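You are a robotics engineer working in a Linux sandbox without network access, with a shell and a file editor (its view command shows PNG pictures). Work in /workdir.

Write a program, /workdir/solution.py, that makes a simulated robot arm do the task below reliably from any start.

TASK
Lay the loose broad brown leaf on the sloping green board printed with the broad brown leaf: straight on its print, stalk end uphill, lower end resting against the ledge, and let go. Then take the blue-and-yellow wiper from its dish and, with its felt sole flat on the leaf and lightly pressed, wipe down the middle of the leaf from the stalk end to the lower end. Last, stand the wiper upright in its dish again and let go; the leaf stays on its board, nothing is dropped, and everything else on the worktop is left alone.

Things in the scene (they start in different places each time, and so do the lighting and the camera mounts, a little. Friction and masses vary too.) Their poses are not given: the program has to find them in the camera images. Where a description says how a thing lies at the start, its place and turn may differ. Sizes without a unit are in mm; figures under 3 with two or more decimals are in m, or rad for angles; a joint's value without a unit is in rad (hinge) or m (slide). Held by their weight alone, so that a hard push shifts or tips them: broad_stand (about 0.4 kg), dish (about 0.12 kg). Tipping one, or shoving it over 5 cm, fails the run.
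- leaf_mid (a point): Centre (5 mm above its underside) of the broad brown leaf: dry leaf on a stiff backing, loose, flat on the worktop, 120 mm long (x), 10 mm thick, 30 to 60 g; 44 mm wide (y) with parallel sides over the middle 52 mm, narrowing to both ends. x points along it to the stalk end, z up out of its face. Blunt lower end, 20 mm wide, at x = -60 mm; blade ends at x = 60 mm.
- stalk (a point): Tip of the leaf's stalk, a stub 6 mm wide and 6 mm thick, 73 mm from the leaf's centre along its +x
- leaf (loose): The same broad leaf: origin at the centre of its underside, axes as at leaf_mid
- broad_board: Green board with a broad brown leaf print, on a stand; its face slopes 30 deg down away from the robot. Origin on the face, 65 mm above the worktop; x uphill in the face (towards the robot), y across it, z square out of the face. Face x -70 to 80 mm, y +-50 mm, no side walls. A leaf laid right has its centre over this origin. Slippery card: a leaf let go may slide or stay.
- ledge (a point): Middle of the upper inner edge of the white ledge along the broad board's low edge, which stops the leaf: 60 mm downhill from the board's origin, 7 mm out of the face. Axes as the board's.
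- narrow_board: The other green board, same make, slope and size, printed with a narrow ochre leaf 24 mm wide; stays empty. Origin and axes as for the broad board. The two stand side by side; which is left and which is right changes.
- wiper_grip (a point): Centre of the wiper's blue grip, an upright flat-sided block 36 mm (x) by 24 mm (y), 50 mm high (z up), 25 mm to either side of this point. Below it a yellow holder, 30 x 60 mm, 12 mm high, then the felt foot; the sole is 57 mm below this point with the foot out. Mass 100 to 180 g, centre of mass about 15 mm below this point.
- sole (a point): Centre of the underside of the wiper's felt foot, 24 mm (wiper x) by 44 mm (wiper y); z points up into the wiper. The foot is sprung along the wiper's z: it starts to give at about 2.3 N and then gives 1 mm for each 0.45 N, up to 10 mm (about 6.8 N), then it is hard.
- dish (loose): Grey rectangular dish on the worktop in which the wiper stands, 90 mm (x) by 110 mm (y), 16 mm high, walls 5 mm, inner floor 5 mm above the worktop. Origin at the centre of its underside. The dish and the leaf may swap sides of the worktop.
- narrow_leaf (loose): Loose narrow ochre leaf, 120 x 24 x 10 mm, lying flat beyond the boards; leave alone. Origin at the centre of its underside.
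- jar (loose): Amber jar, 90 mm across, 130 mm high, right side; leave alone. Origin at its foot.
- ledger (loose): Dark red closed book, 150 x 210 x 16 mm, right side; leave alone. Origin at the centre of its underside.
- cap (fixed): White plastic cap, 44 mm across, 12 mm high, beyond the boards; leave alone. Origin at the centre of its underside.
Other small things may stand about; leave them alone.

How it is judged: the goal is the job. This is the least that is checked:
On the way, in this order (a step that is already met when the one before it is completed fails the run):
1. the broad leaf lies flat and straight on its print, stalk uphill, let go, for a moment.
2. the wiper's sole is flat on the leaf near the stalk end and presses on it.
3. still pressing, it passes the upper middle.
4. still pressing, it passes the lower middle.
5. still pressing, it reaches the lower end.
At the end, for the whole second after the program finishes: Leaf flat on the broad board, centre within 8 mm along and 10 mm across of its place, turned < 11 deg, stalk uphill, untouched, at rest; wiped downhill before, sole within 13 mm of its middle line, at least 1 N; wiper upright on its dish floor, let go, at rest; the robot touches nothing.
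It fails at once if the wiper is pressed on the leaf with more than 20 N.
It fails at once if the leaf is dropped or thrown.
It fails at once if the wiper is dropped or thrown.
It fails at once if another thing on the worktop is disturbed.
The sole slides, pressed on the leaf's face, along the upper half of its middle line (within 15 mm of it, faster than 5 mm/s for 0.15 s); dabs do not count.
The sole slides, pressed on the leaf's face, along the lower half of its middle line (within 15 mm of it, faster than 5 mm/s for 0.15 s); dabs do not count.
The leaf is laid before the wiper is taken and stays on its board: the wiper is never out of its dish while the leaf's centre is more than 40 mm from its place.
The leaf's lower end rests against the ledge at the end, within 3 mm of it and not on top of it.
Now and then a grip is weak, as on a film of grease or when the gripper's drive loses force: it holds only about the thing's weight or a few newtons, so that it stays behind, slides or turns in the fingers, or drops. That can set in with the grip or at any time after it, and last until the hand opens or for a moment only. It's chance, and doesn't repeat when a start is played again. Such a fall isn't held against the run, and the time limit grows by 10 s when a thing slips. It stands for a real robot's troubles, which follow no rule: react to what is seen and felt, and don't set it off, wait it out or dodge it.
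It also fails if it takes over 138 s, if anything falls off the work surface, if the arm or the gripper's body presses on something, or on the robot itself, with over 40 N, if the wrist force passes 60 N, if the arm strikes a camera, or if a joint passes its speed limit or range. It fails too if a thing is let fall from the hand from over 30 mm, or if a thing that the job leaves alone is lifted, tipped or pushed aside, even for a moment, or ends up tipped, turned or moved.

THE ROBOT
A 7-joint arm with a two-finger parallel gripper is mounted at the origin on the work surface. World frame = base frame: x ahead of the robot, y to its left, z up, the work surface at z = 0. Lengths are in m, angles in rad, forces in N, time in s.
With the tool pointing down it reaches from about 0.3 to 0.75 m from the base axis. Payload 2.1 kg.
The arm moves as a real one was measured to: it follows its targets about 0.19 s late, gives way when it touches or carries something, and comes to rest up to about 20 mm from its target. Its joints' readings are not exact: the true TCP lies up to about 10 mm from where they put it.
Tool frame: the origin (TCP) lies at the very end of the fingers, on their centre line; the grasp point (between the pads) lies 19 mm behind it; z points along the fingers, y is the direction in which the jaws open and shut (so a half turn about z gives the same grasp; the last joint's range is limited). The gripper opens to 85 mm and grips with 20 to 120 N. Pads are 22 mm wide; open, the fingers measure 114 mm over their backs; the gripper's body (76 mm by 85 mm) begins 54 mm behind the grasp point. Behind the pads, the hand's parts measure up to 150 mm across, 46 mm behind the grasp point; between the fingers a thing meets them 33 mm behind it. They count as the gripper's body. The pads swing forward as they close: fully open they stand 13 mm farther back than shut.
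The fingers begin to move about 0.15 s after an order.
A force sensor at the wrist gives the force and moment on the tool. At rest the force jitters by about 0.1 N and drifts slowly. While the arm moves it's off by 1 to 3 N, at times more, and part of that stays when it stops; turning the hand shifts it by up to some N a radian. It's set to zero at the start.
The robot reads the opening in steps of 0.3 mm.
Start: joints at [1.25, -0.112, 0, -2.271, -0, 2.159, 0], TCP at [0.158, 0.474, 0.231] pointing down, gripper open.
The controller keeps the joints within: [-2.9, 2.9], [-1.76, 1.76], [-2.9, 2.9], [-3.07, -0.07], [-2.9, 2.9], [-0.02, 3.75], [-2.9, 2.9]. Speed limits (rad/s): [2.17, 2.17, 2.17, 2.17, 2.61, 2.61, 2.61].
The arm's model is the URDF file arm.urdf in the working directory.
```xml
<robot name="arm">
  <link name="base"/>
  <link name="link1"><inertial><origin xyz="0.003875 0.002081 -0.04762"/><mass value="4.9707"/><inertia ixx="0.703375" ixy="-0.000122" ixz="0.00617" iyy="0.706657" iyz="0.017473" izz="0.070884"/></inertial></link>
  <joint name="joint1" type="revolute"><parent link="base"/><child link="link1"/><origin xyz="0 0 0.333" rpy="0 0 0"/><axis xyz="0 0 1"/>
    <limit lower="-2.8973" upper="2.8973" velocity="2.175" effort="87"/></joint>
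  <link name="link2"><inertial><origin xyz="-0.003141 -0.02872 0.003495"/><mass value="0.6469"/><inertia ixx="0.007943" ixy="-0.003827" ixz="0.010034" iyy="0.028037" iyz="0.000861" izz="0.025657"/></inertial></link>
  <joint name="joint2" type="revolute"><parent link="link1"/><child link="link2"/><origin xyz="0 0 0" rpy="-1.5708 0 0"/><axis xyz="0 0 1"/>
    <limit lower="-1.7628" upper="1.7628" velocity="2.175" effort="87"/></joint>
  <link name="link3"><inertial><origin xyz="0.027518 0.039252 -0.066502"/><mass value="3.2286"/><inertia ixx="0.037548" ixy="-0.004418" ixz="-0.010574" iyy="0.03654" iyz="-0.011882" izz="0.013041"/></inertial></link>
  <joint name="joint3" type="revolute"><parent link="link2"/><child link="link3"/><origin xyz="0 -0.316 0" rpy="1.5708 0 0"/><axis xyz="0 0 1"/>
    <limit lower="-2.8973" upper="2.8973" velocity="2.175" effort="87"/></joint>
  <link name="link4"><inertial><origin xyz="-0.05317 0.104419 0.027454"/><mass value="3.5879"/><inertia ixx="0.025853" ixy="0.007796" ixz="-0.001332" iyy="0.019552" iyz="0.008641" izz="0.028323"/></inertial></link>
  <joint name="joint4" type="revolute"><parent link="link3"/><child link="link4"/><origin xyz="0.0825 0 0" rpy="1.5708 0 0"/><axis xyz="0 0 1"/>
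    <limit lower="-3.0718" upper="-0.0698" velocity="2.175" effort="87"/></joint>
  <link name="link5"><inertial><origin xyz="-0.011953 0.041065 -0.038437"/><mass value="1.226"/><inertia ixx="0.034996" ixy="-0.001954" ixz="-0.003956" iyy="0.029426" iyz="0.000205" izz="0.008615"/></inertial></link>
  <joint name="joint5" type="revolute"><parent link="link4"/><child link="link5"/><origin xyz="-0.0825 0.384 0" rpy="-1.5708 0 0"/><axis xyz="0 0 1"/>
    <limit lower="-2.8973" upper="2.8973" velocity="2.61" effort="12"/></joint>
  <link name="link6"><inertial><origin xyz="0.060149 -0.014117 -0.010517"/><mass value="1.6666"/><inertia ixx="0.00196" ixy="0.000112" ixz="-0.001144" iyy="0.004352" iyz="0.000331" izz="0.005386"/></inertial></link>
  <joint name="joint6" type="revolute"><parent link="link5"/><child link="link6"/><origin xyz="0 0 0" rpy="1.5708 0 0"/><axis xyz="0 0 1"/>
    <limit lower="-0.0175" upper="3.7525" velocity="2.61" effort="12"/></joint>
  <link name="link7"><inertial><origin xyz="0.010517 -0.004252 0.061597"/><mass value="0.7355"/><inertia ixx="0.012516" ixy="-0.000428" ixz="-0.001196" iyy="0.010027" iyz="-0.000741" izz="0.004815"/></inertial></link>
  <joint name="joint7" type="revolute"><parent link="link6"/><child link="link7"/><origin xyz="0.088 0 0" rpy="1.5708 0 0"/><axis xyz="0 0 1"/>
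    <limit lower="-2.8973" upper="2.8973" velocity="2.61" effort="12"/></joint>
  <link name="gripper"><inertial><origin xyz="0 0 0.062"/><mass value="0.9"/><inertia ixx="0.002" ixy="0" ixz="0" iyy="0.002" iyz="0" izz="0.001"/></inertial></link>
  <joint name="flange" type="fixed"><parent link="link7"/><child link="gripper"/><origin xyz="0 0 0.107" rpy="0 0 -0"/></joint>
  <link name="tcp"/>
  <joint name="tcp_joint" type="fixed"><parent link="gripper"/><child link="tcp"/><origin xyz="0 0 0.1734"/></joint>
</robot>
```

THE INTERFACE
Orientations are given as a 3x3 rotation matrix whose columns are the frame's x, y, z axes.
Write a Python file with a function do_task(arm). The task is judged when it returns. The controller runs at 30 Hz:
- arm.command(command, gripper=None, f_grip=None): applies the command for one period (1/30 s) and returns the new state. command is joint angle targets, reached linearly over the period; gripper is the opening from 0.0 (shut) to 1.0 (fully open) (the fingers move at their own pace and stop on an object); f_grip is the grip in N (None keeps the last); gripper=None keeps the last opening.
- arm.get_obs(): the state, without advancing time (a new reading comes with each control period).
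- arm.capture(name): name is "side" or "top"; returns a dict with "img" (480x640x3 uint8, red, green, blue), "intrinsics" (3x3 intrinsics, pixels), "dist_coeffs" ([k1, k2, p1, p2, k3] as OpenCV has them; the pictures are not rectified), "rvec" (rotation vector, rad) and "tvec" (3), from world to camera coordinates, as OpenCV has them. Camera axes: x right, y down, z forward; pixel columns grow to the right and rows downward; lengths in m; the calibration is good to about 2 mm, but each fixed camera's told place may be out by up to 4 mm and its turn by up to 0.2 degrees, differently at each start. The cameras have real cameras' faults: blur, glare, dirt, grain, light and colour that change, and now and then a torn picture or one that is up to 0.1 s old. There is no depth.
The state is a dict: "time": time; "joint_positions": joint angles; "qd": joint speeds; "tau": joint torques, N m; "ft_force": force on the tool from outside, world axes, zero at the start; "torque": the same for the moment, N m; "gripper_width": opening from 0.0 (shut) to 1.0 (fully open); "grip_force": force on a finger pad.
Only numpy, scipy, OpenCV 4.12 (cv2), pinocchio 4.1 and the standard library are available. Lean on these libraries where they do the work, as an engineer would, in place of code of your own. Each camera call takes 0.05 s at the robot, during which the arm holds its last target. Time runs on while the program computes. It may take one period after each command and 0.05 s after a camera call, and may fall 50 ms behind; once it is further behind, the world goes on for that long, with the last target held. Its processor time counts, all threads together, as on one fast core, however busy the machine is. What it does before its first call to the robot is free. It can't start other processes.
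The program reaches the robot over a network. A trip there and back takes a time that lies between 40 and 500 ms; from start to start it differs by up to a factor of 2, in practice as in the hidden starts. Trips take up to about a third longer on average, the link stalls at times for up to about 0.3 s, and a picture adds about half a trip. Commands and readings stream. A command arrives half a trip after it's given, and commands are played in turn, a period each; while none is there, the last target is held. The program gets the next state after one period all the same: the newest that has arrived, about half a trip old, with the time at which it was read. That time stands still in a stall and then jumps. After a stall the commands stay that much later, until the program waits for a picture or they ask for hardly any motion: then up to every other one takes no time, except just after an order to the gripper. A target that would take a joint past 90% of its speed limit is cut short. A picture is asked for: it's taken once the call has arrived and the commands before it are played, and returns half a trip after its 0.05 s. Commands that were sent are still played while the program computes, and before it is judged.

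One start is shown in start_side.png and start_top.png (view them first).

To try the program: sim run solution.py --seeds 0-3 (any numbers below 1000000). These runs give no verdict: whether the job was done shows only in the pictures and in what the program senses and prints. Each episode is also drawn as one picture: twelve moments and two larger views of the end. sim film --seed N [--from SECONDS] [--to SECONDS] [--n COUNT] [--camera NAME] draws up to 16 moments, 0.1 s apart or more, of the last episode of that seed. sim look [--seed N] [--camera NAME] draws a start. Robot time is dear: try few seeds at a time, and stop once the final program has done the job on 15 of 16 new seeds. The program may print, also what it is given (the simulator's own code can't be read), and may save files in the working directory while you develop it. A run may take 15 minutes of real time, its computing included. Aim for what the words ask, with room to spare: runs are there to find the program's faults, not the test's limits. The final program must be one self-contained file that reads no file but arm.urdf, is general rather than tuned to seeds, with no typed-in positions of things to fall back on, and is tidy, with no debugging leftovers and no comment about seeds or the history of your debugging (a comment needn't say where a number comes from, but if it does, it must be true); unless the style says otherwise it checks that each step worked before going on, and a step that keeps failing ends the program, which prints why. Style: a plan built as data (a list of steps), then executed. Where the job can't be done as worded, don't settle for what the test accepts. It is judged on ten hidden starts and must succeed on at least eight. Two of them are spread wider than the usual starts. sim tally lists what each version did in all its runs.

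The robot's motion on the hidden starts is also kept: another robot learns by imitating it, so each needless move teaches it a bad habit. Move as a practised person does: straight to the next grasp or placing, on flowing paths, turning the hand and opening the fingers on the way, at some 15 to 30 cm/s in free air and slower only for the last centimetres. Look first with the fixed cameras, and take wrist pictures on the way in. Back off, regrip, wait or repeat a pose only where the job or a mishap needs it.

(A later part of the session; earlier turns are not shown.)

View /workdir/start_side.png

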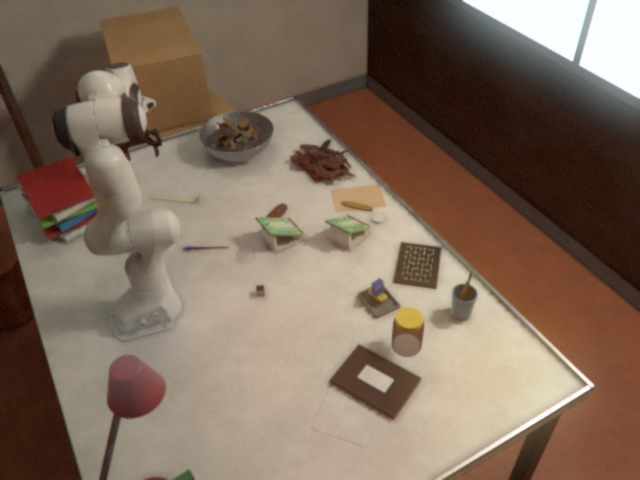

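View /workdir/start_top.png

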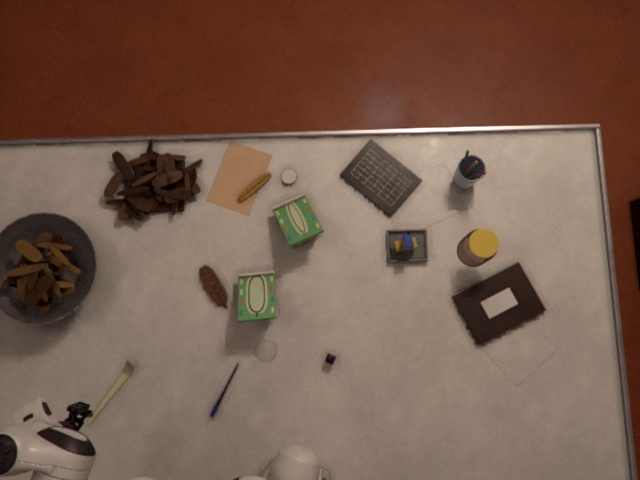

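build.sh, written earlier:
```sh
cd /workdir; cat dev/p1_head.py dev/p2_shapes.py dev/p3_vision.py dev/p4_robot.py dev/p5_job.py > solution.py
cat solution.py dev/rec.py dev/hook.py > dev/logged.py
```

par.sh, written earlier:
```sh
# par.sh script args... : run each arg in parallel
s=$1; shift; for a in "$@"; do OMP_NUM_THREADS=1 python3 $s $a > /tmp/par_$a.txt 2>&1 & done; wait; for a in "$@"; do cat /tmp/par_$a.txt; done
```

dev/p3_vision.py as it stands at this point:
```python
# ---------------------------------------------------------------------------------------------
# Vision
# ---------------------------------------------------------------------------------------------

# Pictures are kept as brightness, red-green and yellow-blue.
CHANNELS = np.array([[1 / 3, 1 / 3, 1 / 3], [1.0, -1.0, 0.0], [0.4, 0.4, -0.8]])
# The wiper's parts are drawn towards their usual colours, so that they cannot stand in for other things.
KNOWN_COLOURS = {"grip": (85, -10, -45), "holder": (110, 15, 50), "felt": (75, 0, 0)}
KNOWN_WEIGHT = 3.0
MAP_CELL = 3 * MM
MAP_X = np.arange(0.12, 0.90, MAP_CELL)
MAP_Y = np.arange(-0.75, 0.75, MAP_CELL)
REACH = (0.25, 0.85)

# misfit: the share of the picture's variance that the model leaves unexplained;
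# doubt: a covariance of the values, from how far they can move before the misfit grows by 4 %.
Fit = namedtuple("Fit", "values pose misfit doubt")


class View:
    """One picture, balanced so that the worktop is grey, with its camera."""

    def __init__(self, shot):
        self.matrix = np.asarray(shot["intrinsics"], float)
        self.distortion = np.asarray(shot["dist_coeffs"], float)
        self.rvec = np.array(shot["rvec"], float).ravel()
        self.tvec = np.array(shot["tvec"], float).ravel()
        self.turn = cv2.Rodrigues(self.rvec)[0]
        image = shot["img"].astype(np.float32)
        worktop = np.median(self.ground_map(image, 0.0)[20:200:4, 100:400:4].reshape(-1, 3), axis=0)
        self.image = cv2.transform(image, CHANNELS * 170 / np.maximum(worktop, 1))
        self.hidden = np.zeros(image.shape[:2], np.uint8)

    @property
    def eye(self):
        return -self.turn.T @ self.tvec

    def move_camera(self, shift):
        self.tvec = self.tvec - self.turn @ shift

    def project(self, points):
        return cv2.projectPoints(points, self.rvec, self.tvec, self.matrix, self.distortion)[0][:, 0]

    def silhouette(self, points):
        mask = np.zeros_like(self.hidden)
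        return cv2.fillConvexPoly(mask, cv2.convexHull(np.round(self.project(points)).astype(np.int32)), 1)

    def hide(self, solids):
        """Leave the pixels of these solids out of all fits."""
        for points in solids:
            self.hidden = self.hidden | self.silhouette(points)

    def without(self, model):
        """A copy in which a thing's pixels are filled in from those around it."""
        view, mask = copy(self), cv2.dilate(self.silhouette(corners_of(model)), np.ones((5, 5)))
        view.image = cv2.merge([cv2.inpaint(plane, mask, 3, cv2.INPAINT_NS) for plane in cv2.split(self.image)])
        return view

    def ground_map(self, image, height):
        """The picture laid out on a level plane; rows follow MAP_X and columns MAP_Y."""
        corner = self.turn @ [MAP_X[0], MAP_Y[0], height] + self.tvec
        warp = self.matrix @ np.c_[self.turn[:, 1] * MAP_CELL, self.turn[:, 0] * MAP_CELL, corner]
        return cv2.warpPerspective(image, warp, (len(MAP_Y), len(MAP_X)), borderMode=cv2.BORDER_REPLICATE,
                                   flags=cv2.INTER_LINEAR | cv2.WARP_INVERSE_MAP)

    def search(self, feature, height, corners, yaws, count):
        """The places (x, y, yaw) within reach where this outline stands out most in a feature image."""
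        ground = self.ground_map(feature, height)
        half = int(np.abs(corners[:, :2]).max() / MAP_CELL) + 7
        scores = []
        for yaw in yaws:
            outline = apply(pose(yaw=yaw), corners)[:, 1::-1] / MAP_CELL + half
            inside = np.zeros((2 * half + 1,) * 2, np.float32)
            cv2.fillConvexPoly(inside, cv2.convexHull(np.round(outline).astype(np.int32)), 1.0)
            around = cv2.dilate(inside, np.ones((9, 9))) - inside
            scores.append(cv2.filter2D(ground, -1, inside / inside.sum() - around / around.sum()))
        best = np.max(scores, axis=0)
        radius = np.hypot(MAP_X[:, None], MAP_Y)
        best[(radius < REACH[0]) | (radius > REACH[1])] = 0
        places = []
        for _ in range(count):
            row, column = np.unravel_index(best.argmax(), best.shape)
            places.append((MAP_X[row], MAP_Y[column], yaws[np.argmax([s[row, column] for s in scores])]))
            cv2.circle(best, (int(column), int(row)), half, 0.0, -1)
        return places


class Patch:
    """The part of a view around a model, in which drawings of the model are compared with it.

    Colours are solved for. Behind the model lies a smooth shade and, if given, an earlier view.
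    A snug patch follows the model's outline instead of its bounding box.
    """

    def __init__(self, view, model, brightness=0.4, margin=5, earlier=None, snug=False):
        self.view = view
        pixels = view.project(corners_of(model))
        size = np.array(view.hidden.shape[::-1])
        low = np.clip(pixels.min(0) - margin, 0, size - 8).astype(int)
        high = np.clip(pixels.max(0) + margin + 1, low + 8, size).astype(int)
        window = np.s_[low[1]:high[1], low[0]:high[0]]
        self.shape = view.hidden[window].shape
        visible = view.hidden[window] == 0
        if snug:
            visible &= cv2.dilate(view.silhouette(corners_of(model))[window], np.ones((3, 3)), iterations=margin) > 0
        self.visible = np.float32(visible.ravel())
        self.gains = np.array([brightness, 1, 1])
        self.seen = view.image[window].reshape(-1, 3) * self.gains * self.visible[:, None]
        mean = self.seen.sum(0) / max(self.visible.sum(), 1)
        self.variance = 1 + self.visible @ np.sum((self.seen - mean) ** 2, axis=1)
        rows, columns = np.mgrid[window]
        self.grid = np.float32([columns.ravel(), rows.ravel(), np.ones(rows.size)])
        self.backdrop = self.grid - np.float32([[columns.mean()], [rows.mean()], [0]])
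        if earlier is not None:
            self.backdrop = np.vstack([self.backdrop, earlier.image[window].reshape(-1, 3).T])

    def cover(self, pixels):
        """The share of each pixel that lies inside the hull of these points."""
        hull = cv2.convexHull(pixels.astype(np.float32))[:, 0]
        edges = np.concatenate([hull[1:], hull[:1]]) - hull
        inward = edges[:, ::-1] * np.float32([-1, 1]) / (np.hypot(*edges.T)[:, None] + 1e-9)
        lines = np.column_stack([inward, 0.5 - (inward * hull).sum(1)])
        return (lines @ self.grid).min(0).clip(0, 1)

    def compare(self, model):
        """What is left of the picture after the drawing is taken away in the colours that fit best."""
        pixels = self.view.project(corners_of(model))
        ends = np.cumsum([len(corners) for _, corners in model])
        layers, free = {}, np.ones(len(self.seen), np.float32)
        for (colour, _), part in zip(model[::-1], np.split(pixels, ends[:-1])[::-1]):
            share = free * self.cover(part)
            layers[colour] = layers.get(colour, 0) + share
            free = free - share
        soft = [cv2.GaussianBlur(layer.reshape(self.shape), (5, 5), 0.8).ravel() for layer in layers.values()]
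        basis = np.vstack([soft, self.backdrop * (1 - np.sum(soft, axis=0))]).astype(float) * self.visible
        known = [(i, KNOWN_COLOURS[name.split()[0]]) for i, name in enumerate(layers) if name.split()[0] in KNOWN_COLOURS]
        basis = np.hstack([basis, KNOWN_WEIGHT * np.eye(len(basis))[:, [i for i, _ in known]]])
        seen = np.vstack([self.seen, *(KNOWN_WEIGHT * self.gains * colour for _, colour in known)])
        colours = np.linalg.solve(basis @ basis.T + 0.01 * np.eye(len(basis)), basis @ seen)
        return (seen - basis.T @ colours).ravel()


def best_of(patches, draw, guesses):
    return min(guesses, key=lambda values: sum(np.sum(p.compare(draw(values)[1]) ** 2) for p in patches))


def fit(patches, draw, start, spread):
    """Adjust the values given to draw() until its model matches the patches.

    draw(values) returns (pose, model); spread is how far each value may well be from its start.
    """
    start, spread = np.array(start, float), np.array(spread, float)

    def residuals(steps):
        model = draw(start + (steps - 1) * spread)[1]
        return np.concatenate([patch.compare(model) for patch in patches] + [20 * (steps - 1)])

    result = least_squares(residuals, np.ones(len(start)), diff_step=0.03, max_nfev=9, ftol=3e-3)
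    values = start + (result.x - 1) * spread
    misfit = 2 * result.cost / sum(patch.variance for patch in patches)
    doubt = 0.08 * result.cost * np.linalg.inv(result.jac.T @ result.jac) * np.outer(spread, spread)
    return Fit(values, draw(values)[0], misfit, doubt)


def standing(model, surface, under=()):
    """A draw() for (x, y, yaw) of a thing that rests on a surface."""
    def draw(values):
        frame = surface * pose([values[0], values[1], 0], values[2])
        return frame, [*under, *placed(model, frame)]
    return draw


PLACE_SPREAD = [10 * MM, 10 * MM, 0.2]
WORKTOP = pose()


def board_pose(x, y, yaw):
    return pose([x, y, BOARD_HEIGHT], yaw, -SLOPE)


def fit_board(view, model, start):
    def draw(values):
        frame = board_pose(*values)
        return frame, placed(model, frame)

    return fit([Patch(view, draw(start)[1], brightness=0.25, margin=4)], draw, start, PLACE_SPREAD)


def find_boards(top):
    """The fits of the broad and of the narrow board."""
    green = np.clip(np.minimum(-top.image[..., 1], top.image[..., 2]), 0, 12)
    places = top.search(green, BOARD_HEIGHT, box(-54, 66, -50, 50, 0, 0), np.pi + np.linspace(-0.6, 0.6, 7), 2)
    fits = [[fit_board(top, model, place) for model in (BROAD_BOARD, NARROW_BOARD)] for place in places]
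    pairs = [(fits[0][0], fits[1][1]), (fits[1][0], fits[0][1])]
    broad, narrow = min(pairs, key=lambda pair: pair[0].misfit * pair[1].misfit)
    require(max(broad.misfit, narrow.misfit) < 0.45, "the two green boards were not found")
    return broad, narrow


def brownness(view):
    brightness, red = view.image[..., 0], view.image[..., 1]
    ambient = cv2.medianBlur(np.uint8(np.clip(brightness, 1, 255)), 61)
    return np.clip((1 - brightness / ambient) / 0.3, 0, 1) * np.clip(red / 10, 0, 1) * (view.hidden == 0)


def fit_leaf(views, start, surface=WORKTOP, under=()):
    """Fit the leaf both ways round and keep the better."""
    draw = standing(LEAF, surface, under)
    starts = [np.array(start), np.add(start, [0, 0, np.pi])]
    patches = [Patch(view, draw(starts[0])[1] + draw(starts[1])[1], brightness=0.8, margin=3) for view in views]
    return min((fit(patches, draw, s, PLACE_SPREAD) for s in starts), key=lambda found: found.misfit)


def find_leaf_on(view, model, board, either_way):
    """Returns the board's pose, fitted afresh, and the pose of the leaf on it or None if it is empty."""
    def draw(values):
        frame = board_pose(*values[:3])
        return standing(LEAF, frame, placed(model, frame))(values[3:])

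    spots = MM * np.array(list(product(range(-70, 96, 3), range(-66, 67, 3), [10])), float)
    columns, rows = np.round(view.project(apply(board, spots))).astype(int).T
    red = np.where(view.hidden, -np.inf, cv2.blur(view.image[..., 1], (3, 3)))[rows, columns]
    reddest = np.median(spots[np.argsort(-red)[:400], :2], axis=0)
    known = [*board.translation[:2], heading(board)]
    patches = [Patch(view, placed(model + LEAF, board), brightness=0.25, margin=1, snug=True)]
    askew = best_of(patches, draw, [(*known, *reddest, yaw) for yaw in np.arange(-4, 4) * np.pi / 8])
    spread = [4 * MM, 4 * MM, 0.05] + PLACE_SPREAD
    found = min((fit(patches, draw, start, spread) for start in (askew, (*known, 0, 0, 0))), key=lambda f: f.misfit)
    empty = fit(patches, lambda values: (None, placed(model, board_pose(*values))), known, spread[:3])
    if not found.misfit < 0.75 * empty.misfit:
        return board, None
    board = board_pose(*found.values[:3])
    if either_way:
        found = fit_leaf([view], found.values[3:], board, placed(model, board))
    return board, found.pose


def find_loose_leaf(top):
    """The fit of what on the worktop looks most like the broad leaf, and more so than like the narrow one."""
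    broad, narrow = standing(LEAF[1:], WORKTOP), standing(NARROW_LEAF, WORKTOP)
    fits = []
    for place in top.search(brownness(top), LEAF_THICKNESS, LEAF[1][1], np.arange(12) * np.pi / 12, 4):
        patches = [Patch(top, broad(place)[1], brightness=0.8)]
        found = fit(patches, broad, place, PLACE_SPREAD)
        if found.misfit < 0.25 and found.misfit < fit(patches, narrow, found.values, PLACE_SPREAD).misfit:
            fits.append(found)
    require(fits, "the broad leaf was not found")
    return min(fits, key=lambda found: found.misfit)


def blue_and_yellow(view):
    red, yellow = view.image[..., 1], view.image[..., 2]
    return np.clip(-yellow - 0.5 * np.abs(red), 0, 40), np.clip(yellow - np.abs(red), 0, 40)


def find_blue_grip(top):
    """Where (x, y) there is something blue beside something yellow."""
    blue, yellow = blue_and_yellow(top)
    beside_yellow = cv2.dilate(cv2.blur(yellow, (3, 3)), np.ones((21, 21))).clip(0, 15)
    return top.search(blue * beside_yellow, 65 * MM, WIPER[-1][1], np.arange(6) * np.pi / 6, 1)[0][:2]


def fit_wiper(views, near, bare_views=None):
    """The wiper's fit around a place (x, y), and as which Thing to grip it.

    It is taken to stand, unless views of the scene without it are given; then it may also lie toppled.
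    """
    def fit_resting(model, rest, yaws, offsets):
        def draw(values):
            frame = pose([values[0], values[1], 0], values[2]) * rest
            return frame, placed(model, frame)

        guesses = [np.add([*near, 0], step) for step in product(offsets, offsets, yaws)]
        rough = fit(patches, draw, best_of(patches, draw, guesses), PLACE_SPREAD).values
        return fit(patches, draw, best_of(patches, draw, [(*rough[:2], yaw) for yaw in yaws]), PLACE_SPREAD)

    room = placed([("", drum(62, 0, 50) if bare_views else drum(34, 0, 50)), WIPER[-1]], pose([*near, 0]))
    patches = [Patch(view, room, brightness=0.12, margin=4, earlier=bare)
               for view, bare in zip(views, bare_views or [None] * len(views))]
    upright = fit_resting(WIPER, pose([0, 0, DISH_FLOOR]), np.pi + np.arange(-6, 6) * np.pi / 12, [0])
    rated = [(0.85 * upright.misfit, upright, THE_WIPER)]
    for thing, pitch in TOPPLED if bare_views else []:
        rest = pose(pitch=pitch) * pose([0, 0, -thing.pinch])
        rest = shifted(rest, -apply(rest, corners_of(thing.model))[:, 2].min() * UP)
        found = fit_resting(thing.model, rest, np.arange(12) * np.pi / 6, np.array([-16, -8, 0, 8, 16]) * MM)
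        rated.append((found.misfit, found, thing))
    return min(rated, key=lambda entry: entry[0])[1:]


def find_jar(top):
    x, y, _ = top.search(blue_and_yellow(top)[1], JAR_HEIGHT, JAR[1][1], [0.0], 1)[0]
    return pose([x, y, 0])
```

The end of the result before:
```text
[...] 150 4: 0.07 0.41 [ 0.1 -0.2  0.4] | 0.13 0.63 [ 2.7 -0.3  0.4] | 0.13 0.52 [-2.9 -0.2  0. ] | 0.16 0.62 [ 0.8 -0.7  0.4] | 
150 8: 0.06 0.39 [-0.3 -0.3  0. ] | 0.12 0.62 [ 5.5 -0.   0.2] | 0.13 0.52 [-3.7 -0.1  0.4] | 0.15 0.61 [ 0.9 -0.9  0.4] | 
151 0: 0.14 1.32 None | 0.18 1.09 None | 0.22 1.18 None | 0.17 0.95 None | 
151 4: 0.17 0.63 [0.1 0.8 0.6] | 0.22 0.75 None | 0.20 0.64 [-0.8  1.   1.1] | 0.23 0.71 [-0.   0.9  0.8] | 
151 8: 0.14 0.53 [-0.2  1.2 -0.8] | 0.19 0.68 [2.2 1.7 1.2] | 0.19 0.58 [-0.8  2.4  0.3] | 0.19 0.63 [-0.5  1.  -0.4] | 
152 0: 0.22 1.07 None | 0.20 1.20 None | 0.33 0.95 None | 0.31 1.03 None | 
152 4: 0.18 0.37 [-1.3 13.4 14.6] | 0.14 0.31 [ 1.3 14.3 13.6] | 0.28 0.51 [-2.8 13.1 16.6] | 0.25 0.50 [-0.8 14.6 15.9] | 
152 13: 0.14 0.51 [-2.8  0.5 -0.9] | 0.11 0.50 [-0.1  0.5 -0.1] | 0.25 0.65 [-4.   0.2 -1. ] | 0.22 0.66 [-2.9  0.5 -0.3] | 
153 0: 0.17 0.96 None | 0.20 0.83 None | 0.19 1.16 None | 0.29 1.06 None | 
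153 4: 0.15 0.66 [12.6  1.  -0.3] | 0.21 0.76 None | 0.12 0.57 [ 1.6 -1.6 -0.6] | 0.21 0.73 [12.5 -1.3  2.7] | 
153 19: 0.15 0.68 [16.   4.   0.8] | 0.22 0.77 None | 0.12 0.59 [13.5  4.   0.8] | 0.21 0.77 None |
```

```bash
cd /workdir && python3 - <<'P'
p='dev/p3_vision.py';s=open(p).read()
s=s.replace("""        basis = np.vstack([soft, self.backdrop * (1 - np.sum(soft, axis=0))]).astype(float) * self.visible
        known = [(i, KNOWN_COLOURS[name.split()[0]]) for i, name in enumerate(layers) if name.split()[0] in KNOWN_COLOURS]
""","""        sheen = [layer * self.shading for name, layer in zip(layers, soft) if name in GLOSSY]
        basis = np.vstack([soft, *sheen, self.backdrop * (1 - np.sum(soft, axis=0))]).astype(float) * self.visible
        parts = [name.split()[0] for name in layers]
        known = [(i, KNOWN_COLOURS[part]) for i, part in enumerate(parts) if part in KNOWN_COLOURS]
""").replace("""        if earlier is not None:
            self.backdrop = np.vstack""","""        x, y = self.backdrop[:2] / max(self.shape)
        self.shading = np.array([x, y, x * x, x * y, y * y])
        if earlier is not None:
            self.backdrop = np.vstack""").replace("KNOWN_WEIGHT = 3.0\n","""KNOWN_WEIGHT = 3.0
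GLOSSY = ("leaf", "green")  # glare makes these colours change smoothly from place to place
""")
open(p,'w').write(s)
P
sh dev/build.sh; sh dev/par.sh dev/tleaf2.py 3 4 6 109 112 116 118 150 151 152 153
```

```text
3 0: 0.07 1.38 None | 0.06 1.10 None | 0.10 1.15 None | 0.08 1.28 None | 
3 4: 0.02 0.16 [0.6 3.9 0.6] | 0.03 0.21 [1.1 4.  0.5] | 0.03 0.14 [0.6 4.2 0.8] | 0.03 0.20 [0.6 4.  0.5] | 
3 9: 0.03 0.17 [0.7 4.2 1.2] | 0.03 0.21 [1.  4.4 1.1] | 0.03 0.16 [0.6 4.3 1.4] | 0.03 0.20 [0.7 4.2 1.3] | 
4 0: 0.10 1.20 None | 0.08 0.92 None | 0.14 0.99 None | 0.12 1.05 None | 
4 4: 0.03 0.17 [-0.9  1.9  0.8] | 0.03 0.21 [-0.4  1.7  0.7] | 0.04 0.17 [-1.1  1.7  0.6] | 0.04 0.23 [-0.9  1.2  0.4] | 
4 9: 0.03 0.17 [-0.6  1.8  0.6] | 0.03 0.21 [-1.3  1.6  1.4] | 0.04 0.18 [-1.3  2.   1.5] | 0.04 0.24 [-1.3  1.2  0.7] | 
6 0: 0.11 1.09 None | 0.10 0.98 None | 0.13 0.88 None | 0.13 1.04 None | 
6 4: 0.05 0.31 [-0.4  3.1 -0.4] | 0.05 0.34 [-0.1  3.1 -0.4] | 0.06 0.28 [-1.1  3.1 -0.6] | 0.06 0.36 [-0.5  2.9 -0.6] | 
6 9: 0.05 0.31 [-0.6  2.9 -0.4] | 0.05 0.33 [-0.4  3.  -0.1] | 0.06 0.29 [-1.5  2.8 -0.6] | 0.06 0.36 [-0.9  2.7 -0.5] | 
109 0: 0.08 1.10 None | 0.08 0.90 None | 0.11 1.06 None | 0.10 1.07 None | 
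109 4: 0.03 0.16 [0.1 1.4 1.6] | 0.03 0.21 [0.3 1.3 1.8] | 0.04 0.16 [-0.1  1.1  1.3] | 0.04 0.22 [-0.1  1.   1.4] | 
109 8: 0.03 0.18 [-0.4  0.8  0.7] | 0.04 0.23 [-0.4  0.7  0.5] | 0.04 0.18 [-0.6  0.7  0.8] | 0.04 0.24 [-0.6  0.6  0.7] | 
112 0: 0.08 1.47 None | 0.07 1.06 None | 0.10 1.22 None | 0.09 1.33 None | 
112 4: 0.04 0.23 [ 0.8  2.9 -0.8] | 0.04 0.30 [ 1.9  2.9 -0.8] | 0.04 0.24 [ 0.4  3.3 -0.6] | 0.04 0.27 [ 0.8  2.8 -0.8] | 
112 8: 0.04 0.24 [ 0.4  3.  -0.6] | 0.04 0.29 [ 0.9  2.9 -0.5] | 0.05 0.25 [ 0.2  3.3 -0.5] | 0.04 0.27 [ 0.3  2.9 -0.6] | 
116 0: 0.08 1.19 None | 0.07 0.98 None | 0.11 0.96 None | 0.09 1.11 None | 
116 4: 0.05 0.35 [0.1 1.3 0.4] | 0.05 0.39 [1.  1.5 0.4] | 0.06 0.36 [-0.8  1.3 -0.2] | 0.05 0.36 [0.  1.2 0.3] | 
116 8: 0.04 0.34 [-0.2  1.   0.3] | 0.05 0.39 [0.8 1.  0.1] | 0.06 0.36 [-0.8  1.  -0.1] | 0.05 0.37 [-0.1  0.7  0.1] | 
118 0: 0.09 1.14 None | 0.08 1.03 None | 0.12 0.93 None | 0.10 1.06 None | 
118 4: 0.05 0.27 [-0.2  2.6  1.3] | 0.05 0.34 [0.3 2.7 1.6] | 0.06 0.28 [-0.6  2.3  0.4] | 0.06 0.34 [-0.   2.2  1. ] | 
118 8: 0.05 0.33 [-0.7  2.8  1.2] | 0.05 0.37 [0.2 2.8 1.3] | 0.06 0.35 [-1.4  2.8  1. ] | 0.06 0.39 [-0.6  2.7  1.3] | 
150 0: 0.11 1.09 None | 0.09 0.82 None | 0.15 0.87 None | 0.13 0.97 None | 
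150 4: 0.05 0.34 [-0.7  0.3  0.7] | 0.06 0.39 [ 1.5 -0.3  0.6] | 0.06 0.31 [-1.2 -0.  -0.2] | 0.07 0.40 [ 0.8 -0.6  0.3] | 
150 8: 0.04 0.31 [-0.5  0.1  0.1] | 0.05 0.35 [ 2.4 -0.2  0.2] | 0.06 0.30 [-1.   0.1 -0.2] | 0.06 0.36 [ 1.1 -0.6  0. ] | 
151 0: 0.10 1.19 None | 0.09 0.97 None | 0.14 1.04 None | 0.12 1.15 None | 
151 4: 0.07 0.35 [0.9 0.5 0.7] | 0.08 0.41 [1.1 0.6 0.8] | 0.08 0.34 [0.7 0.6 0.8] | 0.08 0.37 [0.7 0.8 0.7] | 
151 8: 0.07 0.31 [-0.1  0.6  0.4] | 0.07 0.37 [-0.2  1.2  1.6] | 0.08 0.32 [-0.3  0.4  0.2] | 0.08 0.38 [-0.1  0.9  0.6] | 
152 0: 0.11 1.06 None | 0.09 0.81 None | 0.12 0.94 None | 0.11 1.00 None | 
152 4: 0.05 0.15 [ 1.3 13.2 14.1] | 0.06 0.21 [ 1.9 13.4 13.8] | 0.06 0.17 [ 0.8 13.  14.7] | 0.06 0.20 [ 1.1 13.2 14.6] | 
152 13: 0.04 0.17 [0.3 0.9 0.1] | 0.05 0.28 [0.5 1.  0.5] | 0.04 0.16 [ 0.2  1.  -0.1] | 0.05 0.22 [0.2 0.9 0.3] | 
153 0: 0.08 0.94 None | 0.07 0.82 None | 0.11 0.89 None | 0.10 0.93 None | 
153 4: 0.04 0.24 [-0.5 -1.7 -0. ] | 0.04 0.24 [ 0.4 -1.4 -0.1] | 0.06 0.30 [-1.9 -2.5 -0.7] | 0.06 0.29 [-0.2 -2.   0. ] | 
153 19: 0.04 0.24 [-0.4  1.8  3.8] | 0.05 0.25 [0.6 1.9 3.7] | 0.05 0.32 [-0.9  1.8  3.6] | 0.06 0.32 [-0.4  1.5  3.8] |
```

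```bash
cd /workdir && sed -i 's/found.misfit < 0.75 \* empty.misfit/found.misfit < 0.67 * empty.misfit/' dev/p3_vision.py && sh dev/build.sh; cat dev/tsurvey.py dev/tv.py; ls data | tr '\n' ' '
```

```text
exec(open('dev/tv.py').read())
fw=fit_wiper
def fit_wiper(*a,**k):
    r,t=fw(*a,**k);print('W',f(r),r.pose.rotation[2,2]>.99,t.width,end=' ');return r,t
class Follow(Fake):
    def command(s,c,gripper=None,**k):s.n+=1;s.o=dict(s.o,joint_positions=s.j.robot.q,gripper_width=gripper);return s.o
for s in sys.argv[1:]:
    d=pickle.load(open(f'data/run{s}.pkl','rb'));P=d['pics'];a=Fake({p[1]:p[2] for p in P[:2]},P[1][3]);j=Job(a);t=time.process_time();j.survey();print(s,'%.2f'%(time.process_time()-t),j.leaf.translation*1e3,round(heading(j.leaf)/DEG))
    a.p={p[1]:p[2] for p in P[-2:]};a.o=P[-1][3]
    S=[i for i,t in d['notes'] if t=='survey']
    if len(S)>1:
        Q=[p for p in P if p[0]>S[1]][:2];a.p={p[1]:p[2] for p in Q};a.o=Q[1][3];j.robot.q=a.o['joint_positions'];j.laid=s!='101';t=time.process_time();j.survey();print('  again','%.2f'%(time.process_time()-t),j.leaf.translation*1e3,round(heading(j.leaf)/DEG),j.laid)
        j.sight_hand=lambda:0;t=time.process_time()
        try:(j.reach_for_fallen_wiper if j.fallen else j.reach_for_leaf)();print(j.grasp.translation*1e3,pitch_of(j.grasp)/DEG,j.robot.q,j.robot.posture(j.destination*j.grasp),'%.2f'%(time.process_time()-t))
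        except StepFailed as e:print(e)
    elif 'side' in a.p:
        j.robot.errors=d['sights'][-1]['errors'];t=time.process_time()
        try:j.check_wiper();print('%.2f'%(time.process_time()-t))
        except StepFailed as e:print(e)
import pickle,time,sys,glob
exec(open('/workdir/solution.py').read())
np.set_printoptions(precision=1,suppress=True,linewidth=200)
def outline(im,v,model,k=1,col=(255,255,0),o=(0,0)):
    for _,c in model: cv2.polylines(im,[np.int32(cv2.convexHull(np.float32((v.project(c)-o+.5)*k-.5))*16)],True,col,1,cv2.LINE_AA,4)
f=lambda r:f'{r.values*np.resize([1e3,1e3,57.3],len(r.values))} {r.misfit:.3f}'
class Fake:
    def __init__(s,pics,obs):s.p=pics;s.o=obs
    def get_obs(s):return s.o
    def capture(s,n):return s.p[n]
    def command(s,*a,**k):return s.o
all.txt e1.pkl e2.pkl e3.pkl e4.pkl run1.pkl run101.pkl run105.pkl run107.pkl run109.pkl run110.pkl run111.pkl run112.pkl run116.pkl run118.pkl run150.pkl run151.pkl run152.pkl run153.pkl run2.pkl run3.pkl run4.pkl run5.pkl run6.pkl s0.pkl s1.pkl s2.pkl s3.pkl s4.pkl s5.pkl s6.pkl s7.pkl top_100.png top_101.png top_102.png top_103.png top_104.png top_105.png top_106.png top_107.png top_108.png top_109.png top_110.png top_111.png top_112.png top_113.png top_114.png top_115.png top_116.png top_117.png top_118.png top_119.png top_120.png top_121.png top_122.png top_123.png
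```

```bash
cd /workdir && cat > dev/tloose.py <<'P'
exec(open('dev/tv.py').read())
f0=fit;R=[]
def fit(*a):r=f0(*a);R.append(r);return r
def glare(v,p,off):
    v=copy(v);c=v.project(p[None]+off)[0];r,cc=np.mgrid[:480,:640];g=np.exp(-((r-c[1])**2+(cc-c[0])**2)/2/16**2).astype(np.float32)
    v.image=v.image.copy();v.image[...,0]+=45*g;v.image[...,1:]*=(1-.5*g)[...,None];return v
s=sys.argv[1]
d=pickle.load(open(f'data/run{s}.pkl','rb'));P=d['pics']
for GLOSSY in ((),("leaf","green")):
    a=Fake({p[1]:p[2] for p in P[:2]},P[1][3]);j=Job(a);top=j.look_past_hand('top');R.clear();t=time.process_time();j.survey();t=time.process_time()-t
    print(s,'%.2fs'%t,j.board.translation[:2]*1e3,'%.1f'%(heading(j.board)/DEG),j.leaf.translation[:2]*1e3,'%.1f'%(heading(j.leaf)/DEG),j.camera_shift['top'][:2]*1e3,' '.join('%.2f'%r.misfit for r in R))
P
sh dev/par.sh dev/tloose.py 1 2 3 4 5 6 101 105 107 109 110 111 112 116 118 150 151 152 153
```

```text
1 0.53s [601.3 -39.4] -172.1 [ 461.9 -238.4] 178.1 [ 0.6 -5.2] 0.08 0.20 0.19 0.09 0.08 0.48 0.19 0.10 0.28 0.32 0.15 0.31 0.05 0.07 0.04 0.15 0.15
1 0.50s [600.9 -39.3] -172.2 [ 461.8 -238.2] 178.2 [ 0.4 -5.1] 0.06 0.15 0.18 0.08 0.08 0.47 0.11 0.10 0.28 0.32 0.12 0.27 0.05 0.07 0.04 0.15 0.15
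2 0.51s [462.5 -12.3] 173.0 [ 564.9 -356.3] -175.8 [-0.6  1.6] 0.18 0.07 0.08 0.22 0.09 0.49 0.24 0.15 0.38 0.42 0.22 0.21 0.07 0.09 0.07 0.19 0.19
2 0.49s [462.6 -12.3] 173.0 [ 564.9 -356.4] -175.9 [-0.5  1.6] 0.17 0.07 0.08 0.17 0.09 0.48 0.16 0.14 0.38 0.41 0.20 0.20 0.07 0.09 0.07 0.19 0.19
3 0.47s [ 563.1 -141.6] -178.5 [550.9 211.8] -71.1 [-0.3 -2.5] 0.18 0.09 0.07 0.25 0.09 0.49 0.16 0.17 0.45 0.41 0.19 0.30 0.17 0.08 0.06 0.16 0.16
3 0.54s [ 563.3 -141.6] -178.6 [551. 212.] -71.2 [-0.2 -2.4] 0.17 0.08 0.05 0.17 0.08 0.48 0.10 0.17 0.45 0.41 0.18 0.29 0.16 0.07 0.05 0.15 0.15
4 0.50s [532.   48.2] 172.7 [ 479.9 -374.5] 67.4 [-1.   0.9] 0.18 0.10 0.13 0.24 0.06 0.47 0.17 0.21 0.43 0.34 0.36 0.36 0.04 0.05 0.07 0.14 0.14
4 0.53s [531.8  48.4] 172.7 [ 479.9 -374.6] 67.5 [-1.1  1.1] 0.16 0.09 0.10 0.19 0.06 0.46 0.14 0.20 0.44 0.34 0.33 0.35 0.03 0.05 0.07 0.14 0.14
5 0.49s [ 512.7 -180.3] 176.1 [468. 352.] -26.9 [-0.   1.1] 0.20 0.08 0.08 0.25 0.07 0.48 0.19 0.14 0.40 0.40 0.19 0.43 0.18 0.06 0.03 0.11 0.11
5 0.49s [ 512.8 -180.4] 176.1 [467.9 352.2] -27.1 [0.1 1.1] 0.18 0.07 0.06 0.19 0.06 0.46 0.13 0.13 0.40 0.34 0.17 0.42 0.17 0.06 0.03 0.11 0.11
6 0.48s [421.8 126.3] 178.2 [ 476.9 -235.3] 132.8 [1.3 1.3] 0.20 0.12 0.11 0.25 0.05 0.43 0.32 0.45 0.26 0.45 0.23 0.03 0.03 0.05 0.14 0.14
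6 0.48s [421.8 126.5] 178.1 [ 477.2 -235.2] 132.9 [1.3 1.4] 0.18 0.11 0.09 0.19 0.05 0.43 0.18 0.13 0.44 0.26 0.44 0.21 0.03 0.03 0.05 0.14 0.14
101 0.50s [ 575.1 -155.2] -178.6 [ 357.5 -398.9] 61.0 [-0.2 -1.7] 0.20 0.07 0.08 0.27 0.07 0.45 0.24 0.14 0.45 0.51 0.15 0.13 0.03 0.04 0.07 0.07 0.07
101 0.42s [ 575.  -155.2] -178.6 [ 357.5 -399. ] 61.1 [-0.3 -1.7] 0.18 0.06 0.07 0.20 0.07 0.44 0.11 0.13 0.40 0.50 0.13 0.12 0.02 0.04 0.07 0.07 0.07
105 0.50s [595.5 113.1] -180.0 [ 435.3 -406. ] 70.0 [-2.7 -4.1] 0.17 0.07 0.07 0.22 0.06 0.47 0.25 0.41 0.48 0.45 0.19 0.05 0.04 0.07 0.17 0.17
105 0.52s [595.6 113.1] 179.9 [ 435.4 -405.9] 69.9 [-2.6 -4.1] 0.16 0.06 0.06 0.17 0.06 0.47 0.18 0.19 0.39 0.48 0.44 0.19 0.05 0.04 0.07 0.17 0.17
107 0.49s [541.5  52.2] -176.2 [508.4 256.4] 59.8 [-2.8  1.3] 0.22 0.08 0.10 0.27 0.04 0.40 0.20 0.16 0.39 0.43 0.38 0.39 0.07 0.03 0.05 0.12 0.12
107 0.51s [541.3  52.2] -176.3 [508.4 256.4] 59.8 [-2.8  1.2] 0.19 0.07 0.08 0.20 0.04 0.39 0.15 0.16 0.39 0.43 0.37 0.37 0.07 0.02 0.04 0.12 0.12
109 0.47s [607.7 -14.3] 177.0 [519.  418.1] 132.1 [0.4 3.9] 0.17 0.09 0.08 0.25 0.04 0.43 0.41 0.67 0.53 0.40 0.20 0.03 0.03 0.05 0.12 0.12
109 0.49s [607.6 -14.4] 177.0 [519. 418.] 132.1 [0.4 3.8] 0.15 0.07 0.07 0.20 0.04 0.42 0.25 0.24 0.67 0.52 0.38 0.19 0.02 0.02 0.05 0.13 0.13
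110 0.53s [614.1 -12.6] -179.8 [407.2 266.7] -58.6 [ 5.1 -1.7] 0.24 0.15 0.09 0.26 0.05 0.42 0.29 0.16 0.21 0.44 0.25 0.25 0.03 0.04 0.02 0.14 0.14
110 0.53s [614.1 -12.8] -179.8 [407.3 266.6] -58.6 [ 5.1 -1.9] 0.22 0.14 0.07 0.19 0.04 0.41 0.21 0.25 0.15 0.21 0.35 0.24 0.24 0.03 0.04 0.02 0.15 0.14
111 0.54s [588.4 145.1] -177.4 [ 505.8 -313.4] 60.4 [2.2 3.2] 0.21 0.10 0.12 0.28 0.05 0.43 0.18 0.15 0.41 0.33 0.15 0.12 0.03 0.03 0.06 0.11 0.11
111 0.55s [588.2 145.1] -177.4 [ 505.9 -313.5] 60.4 [2.1 3.2] 0.19 0.08 0.10 0.22 0.05 0.43 0.12 0.14 0.41 0.33 0.12 0.10 0.02 0.03 0.06 0.11 0.11
112 0.50s [486.4 131.8] 171.8 [585.6 237.7] -83.3 [ 0.9 -4. ] 0.16 0.05 0.11 0.21 0.20 0.17 0.13 0.55 0.45 0.41 0.32 0.27 0.13 0.11 0.08 0.13 0.13
112 0.54s [486.7 131.9] 171.7 [805.1  77.4] -56.8 [ 1.1 -3.9] 0.14 0.04 0.10 0.17 0.12 0.16 0.12 0.54 0.34 0.41 0.31 0.27 0.10 0.11 0.11 0.14 0.13
116 0.50s [457.5 -17.4] -172.4 [ 590.  -320.9] 123.2 [ 3.1 -0.6] 0.19 0.08 0.10 0.24 0.08 0.42 0.21 0.13 0.46 0.23 0.29 0.19 0.16 0.19 0.03 0.06 0.14 0.14
116 0.51s [457.6 -17.5] -172.4 [ 590.  -320.9] 123.3 [ 3.1 -0.6] 0.17 0.06 0.09 0.19 0.07 0.42 0.12 0.12 0.32 0.23 0.29 0.18 0.15 0.22 0.02 0.05 0.14 0.14
118 0.53s [506.7   7.7] 175.1 [ 458.3 -439.3] 95.6 [ 3.5 -0.6] 0.21 0.09 0.12 0.26 0.05 0.46 0.22 0.12 0.44 0.35 0.40 0.29 0.04 0.03 0.05 0.19 0.19
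118 0.55s [506.8   7.7] 175.1 [ 458.4 -439.2] 95.6 [ 3.6 -0.5] 0.18 0.07 0.10 0.20 0.05 0.46 0.12 0.11 0.32 0.29 0.38 0.27 0.04 0.03 0.05 0.19 0.19
150 0.51s [615.2 131.3] 177.3 [ 435.  -327.9] -154.1 [-1.2 -0.6] 0.19 0.06 0.10 0.22 0.07 0.47 0.20 0.18 0.53 0.38 0.34 0.30 0.04 0.06 0.03 0.18 0.17
150 0.49s [615.2 131.5] 177.2 [ 434.9 -327.9] -154.1 [-1.2 -0.5] 0.18 0.05 0.09 0.18 0.06 0.46 0.14 0.17 0.41 0.38 0.33 0.29 0.04 0.05 0.03 0.17 0.17
151 0.48s [419.6 -78. ] -176.7 [ 379. -410.] 117.1 [ 0.1 -2.7] 0.09 0.26 0.26 0.15 0.06 0.46 0.27 0.41 0.30 0.19 0.26 0.09 0.05 0.08 0.27 0.27
151 0.50s [419.7 -78. ] -176.8 [ 379.  -409.9] 117.0 [ 0.  -2.7] 0.08 0.21 0.23 0.12 0.06 0.45 0.18 0.17 0.40 0.30 0.18 0.25 0.08 0.05 0.07 0.27 0.27
152 0.47s [ 578.5 -185.2] -179.5 [ 500.8 -443.1] 153.4 [ 2.6 -2.8] 0.18 0.08 0.17 0.29 0.04 0.43 0.20 0.13 0.18 0.25 0.52 0.15 0.16 0.04 0.03 0.06 0.13 0.13
152 0.50s [ 578.6 -185.3] -179.5 [ 500.9 -443.1] 153.5 [ 2.6 -2.8] 0.17 0.07 0.10 0.20 0.04 0.42 0.13 0.12 0.17 0.24 0.52 0.14 0.14 0.04 0.03 0.06 0.13 0.13
153 0.54s [467.7 125. ] -173.6 [ 466.6 -240.2] 156.9 [-1.1 -2.1] 0.21 0.08 0.13 0.28 0.04 0.43 0.23 0.24 0.48 0.46 0.27 0.15 0.04 0.02 0.05 0.11 0.11
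153 0.54s [467.6 125. ] -173.7 [ 466.6 -240.2] 156.9 [-1.2 -2. ] 0.18 0.06 0.08 0.17 0.04 0.43 0.16 0.24 0.38 0.46 0.24 0.14 0.04 0.02 0.05 0.11 0.11
```

```bash
cd /workdir && python3 - <<'P'
p='dev/p3_vision.py';s=open(p).read()
s=s.replace("""GLOSSY = ("leaf", "green")  # glare makes these colours change smoothly from place to place
""","")
s=s.replace("""    A snug patch follows the model's outline instead of its bounding box.
""","""    A snug patch follows the model's outline instead of its bounding box. The colours named as
    glossy may change smoothly from place to place, as they do under glare.
""").replace("""earlier=None, snug=False):
        self.view = view
""","""earlier=None, snug=False, glossy=()):
        self.view, self.glossy = view, glossy
""").replace("if name in GLOSSY]","if name in self.glossy]")
s=s.replace("""    return fit([Patch(view, draw(start)[1], brightness=0.25, margin=4)], draw, start, PLACE_SPREAD)""","""    return fit([Patch(view, draw(start)[1], brightness=0.25, margin=4, glossy=GLOSSY)], draw, start, PLACE_SPREAD)""")
s=s.replace("""    patches = [Patch(view, draw(starts[0])[1] + draw(starts[1])[1], brightness=0.8, margin=3) for view in views]""","""    both = draw(starts[0])[1] + draw(starts[1])[1]
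    patches = [Patch(view, both, brightness=0.8, margin=3, glossy=GLOSSY) for view in views]""")
s=s.replace("margin=1, snug=True)]","margin=1, snug=True, glossy=GLOSSY)]").replace("WORKTOP = pose()\n","GLOSSY = (\"leaf\", \"green\")\nWORKTOP = pose()\n")
s=s.replace("""        if found.misfit < 0.25 and found.misfit < fit(patches, narrow, found.values, PLACE_SPREAD).misfit:
            fits.append(found)
    require(fits, "the broad leaf was not found")
    return min(fits, key=lambda found: found.misfit)
""","""        if found.misfit < 0.3:
            fits.append((found.misfit / fit(patches, narrow, found.values, PLACE_SPREAD).misfit, found))
    fits = [(ratio * found.misfit, found) for ratio, found in fits if ratio < 0.75]
    require(fits, "the broad leaf was not found")
    return min(fits, key=lambda entry: entry[0])[1]
""")
open(p,'w').write(s)
p='dev/tloose.py';s=open(p).read()
s=s[:s.index('for GLOSSY')]+'''a=Fake({p[1]:p[2] for p in P[:2]},P[1][3]);j=Job(a);top=j.look_past_hand('top');j.survey();top.move_camera(j.camera_shift['top']);top.hide(apply(board, corners_of(BROAD_BOARD)) for board in (j.board, j.other_board))
print(s,j.leaf.translation[:2]*1e3,end=' ')
for off in ([.4,0,0],[0,0,0],[.05,0,0],[-.05,0,0],[0,.03,0]):
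    R.clear();v=glare(top,j.leaf.translation,j.leaf.rotation@off)
    try:
        r=find_loose_leaf(v);i=[k for k,x in enumerate(R) if x is r][0];n=R[i+1].misfit;o=[(x.misfit,R[k+1].misfit) for k,x in enumerate(R[:-1]) if k not in(i,i+1) and x.misfit<.3 and np.linalg.norm(x.values[:2]-R[k+1].values[:2])<.02]
        L=j.leaf.inverse()*fit_leaf([v],r.values).pose;print('%.2f/%.2f'%(r.misfit,n),'o%.2f'%min([a/b for a,b in o]+[9]),np.r_[L.translation[:2]*1e3,heading(L)/DEG],end=' | ')
    except StepFailed as e:print('FAIL',end=' | ')
print()
'''
open(p,'w').write(s)
P
sh dev/build.sh; sh dev/par.sh dev/tloose.py 1 2 3 4 5 6 101 105 107 109 110 111 112 116 118 150 151 152 153
```

```text
1 [ 461.8 -238.3] 0.08/0.47 o0.69 [-0.1  0.6 -0.2] | 0.11/0.49 o0.69 [-0.   0.2 -0. ] | 0.13/0.48 o0.69 [-0.4  0.7 -0.3] | 0.10/0.46 o0.69 [ 0.1  0.5 -0.1] | 0.10/0.48 o0.69 [-0.1 -0.   0.2] | 
2 [ 564.9 -356.3] 0.09/0.47 o1.59 [ 0.7 -0.2  0.3] | 0.11/0.49 o1.59 [1.1 0.1 0.1] | 0.13/0.51 o1.59 [-0.2 -0.1  0.5] | 0.10/0.42 o1.59 [1.5 0.1 0.1] | 0.11/0.50 o1.59 [ 1.  -0.4  0.2] | 
3 [550.9 212. ] 0.09/0.49 o0.90 [ 0.1 -0.1 -0.2] | 0.13/0.53 o0.90 [ 0.4 -0.1 -0.2] | 0.12/0.53 o0.90 [-0.7 -0.2 -0.3] | 0.12/0.47 o0.90 [ 1.4 -0.4 -0.5] | 0.12/0.49 o0.90 [ 0.9 -0.5 -0.2] | 
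4 [ 479.9 -374.6] 0.06/0.47 o0.81 [ 0.4  1.  -1.5] | 0.09/0.50 o0.81 [ 0.3  1.1 -1.4] | 0.08/0.47 o0.81 [-0.4  1.  -1.5] | 0.08/0.48 o0.81 [ 1.2  1.  -1.1] | 0.09/0.49 o0.81 [ 0.1  0.8 -1.1] | 
5 [467.8 352.2] 0.07/0.48 o1.28 [ 0.   0.  -0.1] | 0.12/0.51 o1.38 [ 0.1 -0.  -0.1] | 0.07/0.49 o1.38 [-0.6 -0.   0. ] | 0.12/0.46 o1.38 [ 0.3 -0.  -0.2] | 0.11/0.47 o1.38 [ 0.1 -0.2  0.1] | 
6 [ 477.2 -235.3] 0.05/0.43 o0.73 [-0.1 -0.1  0.2] | 0.08/0.45 o0.73 [-0.  -0.2  0.3] | 0.06/0.45 o0.73 [-0.3 -0.1  0.1] | 0.07/0.40 o0.73 [ 0.  -0.1  0.3] | 0.07/0.41 o0.73 [ 0.  -0.3  0.3] | 
101 [ 357.5 -399. ] 0.08/0.46 o1.65 [-0.1  0.1 -0.1] | 0.16/0.50 o1.65 [-0.2  0.1 -0.2] | 0.11/0.46 o1.65 [-0.3  0.  -0.2] | 0.13/0.44 o1.65 [ 0.6  0.1 -0. ] | 0.12/0.45 o1.65 [-0.2 -0.  -0.1] | 
105 [ 435.4 -405.9] 0.06/0.48 o1.33 [ 0.1 -0.1  0. ] | 0.12/0.51 o1.33 [ 0.  -0.1  0.1] | 0.10/0.46 o1.33 [-0.6 -0.1 -0.1] | 0.08/0.48 o1.33 [ 0.6 -0.1  0.1] | 0.11/0.50 o1.33 [-0.1 -0.2  0.1] | 
107 [508.3 256.4] 0.04/0.40 o1.28 [ 0.1  0.  -0. ] | 0.07/0.40 o1.28 [-0.3 -0.   0. ] | 0.07/0.36 o1.28 [-0.4 -0.   0. ] | 0.07/0.42 o1.28 [0.5 0.1 0.1] | 0.07/0.35 o1.28 [-0.3 -0.1  0.1] | 
109 [519. 418.] 0.04/0.43 o9.00 [0.  0.2 0. ] | 0.09/0.47 o9.00 [-0.3  0.3 -0. ] | 0.08/0.44 o9.00 [-0.7  0.3 -0.3] | 0.07/0.41 o9.00 [0.4 0.2 0.2] | 0.09/0.43 o9.00 [-0.3  0.   0.1] | 
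110 [407.3 266.6] 0.05/0.42 o0.75 [ 0.1 -0.  -0. ] | 0.09/0.45 o0.75 [ 0.2 -0.1 -0.1] | 0.07/0.42 o0.75 [-0.2 -0.   0.1] | 0.07/0.42 o0.75 [ 0.4 -0.1 -0.1] | 0.08/0.42 o0.75 [ 0.3 -0.2 -0.1] | 
111 [ 505.9 -313.4] 0.05/0.43 o1.02 [ 0.5  0.3 -0.1] | 0.08/0.46 o1.17 [ 0.4  0.3 -0.1] | 0.07/0.44 o1.17 [-0.2  0.3 -0.1] | 0.07/0.43 o1.17 [ 0.8  0.3 -0.1] | 0.08/0.45 o1.17 [ 0.2  0.2 -0.1] | 
112 [585.5 237.7] 0.13/0.56 o1.19 [ 0.   0.3 -0.3] | 0.17/0.59 o1.19 [ 0.1  0.3 -0.3] | 0.18/0.59 o1.19 [-1.6  0.  -0.3] | 0.14/0.51 o1.19 [ 0.3  0.1 -0.3] | 0.16/0.56 o1.19 [ 0.2 -0.2 -0.3] | 
116 [ 590.  -320.9] 0.08/0.45 o0.80 [ 0.3  0.6 -0.4] | FAIL | 0.09/0.38 o0.80 [-0.7  0.8 -0.4] | 0.20/0.45 o0.80 [ 1.6  0.8 -0.4] | 0.16/0.43 o0.80 [ 0.7  0.3 -0.1] | 
118 [ 458.4 -439.2] 0.05/0.47 o1.84 [ 0.2  0.  -0. ] | 0.11/0.50 o1.84 [ 0.1 -0.   0.1] | 0.09/0.46 o1.84 [-0.7  0.1 -0.2] | 0.10/0.47 o1.84 [ 1.2  0.1 -0. ] | 0.10/0.47 o1.84 [ 0.3 -0.2  0.1] | 
150 [ 434.8 -328. ] 0.07/0.47 o1.08 [0.1 0.1 0.2] | 0.11/0.50 o1.08 [0.3 0.1 0.2] | 0.11/0.46 o1.08 [-0.2  0.1  0.2] | 0.07/0.45 o1.08 [0.7 0.1 0. ] | 0.10/0.49 o1.08 [ 0.4 -0.   0.3] | 
151 [ 379.  -409.9] 0.06/0.45 o1.45 [-0.3  0.1  0.2] | 0.10/0.49 o1.45 [-0.4  0.1  0.1] | 0.09/0.44 o1.45 [-0.9  0.6 -0.6] | 0.09/0.47 o1.45 [-0.1  0.6 -0.8] | 0.10/0.48 o1.45 [-0.3 -0.   0.1] | 
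152 [ 500.9 -443.1] 0.05/0.43 o0.74 [-0.2  0.3  0.4] | 0.08/0.46 o0.74 [-0.1  0.3  0.3] | 0.06/0.46 o0.74 [-0.7  0.2  0.2] | 0.07/0.41 o0.74 [0.2 0.3 0.3] | 0.08/0.45 o0.74 [-0.6  0.2  0.2] | 
153 [ 466.6 -240.2] 0.04/0.43 o0.96 [0.1 0.1 0.1] | 0.07/0.45 o0.96 [0.1 0.  0. ] | 0.07/0.42 o0.96 [-0.2  0.   0.1] | 0.06/0.42 o0.96 [0.4 0.1 0.1] | 0.07/0.43 o0.96 [-0. -0.  0.] |
```

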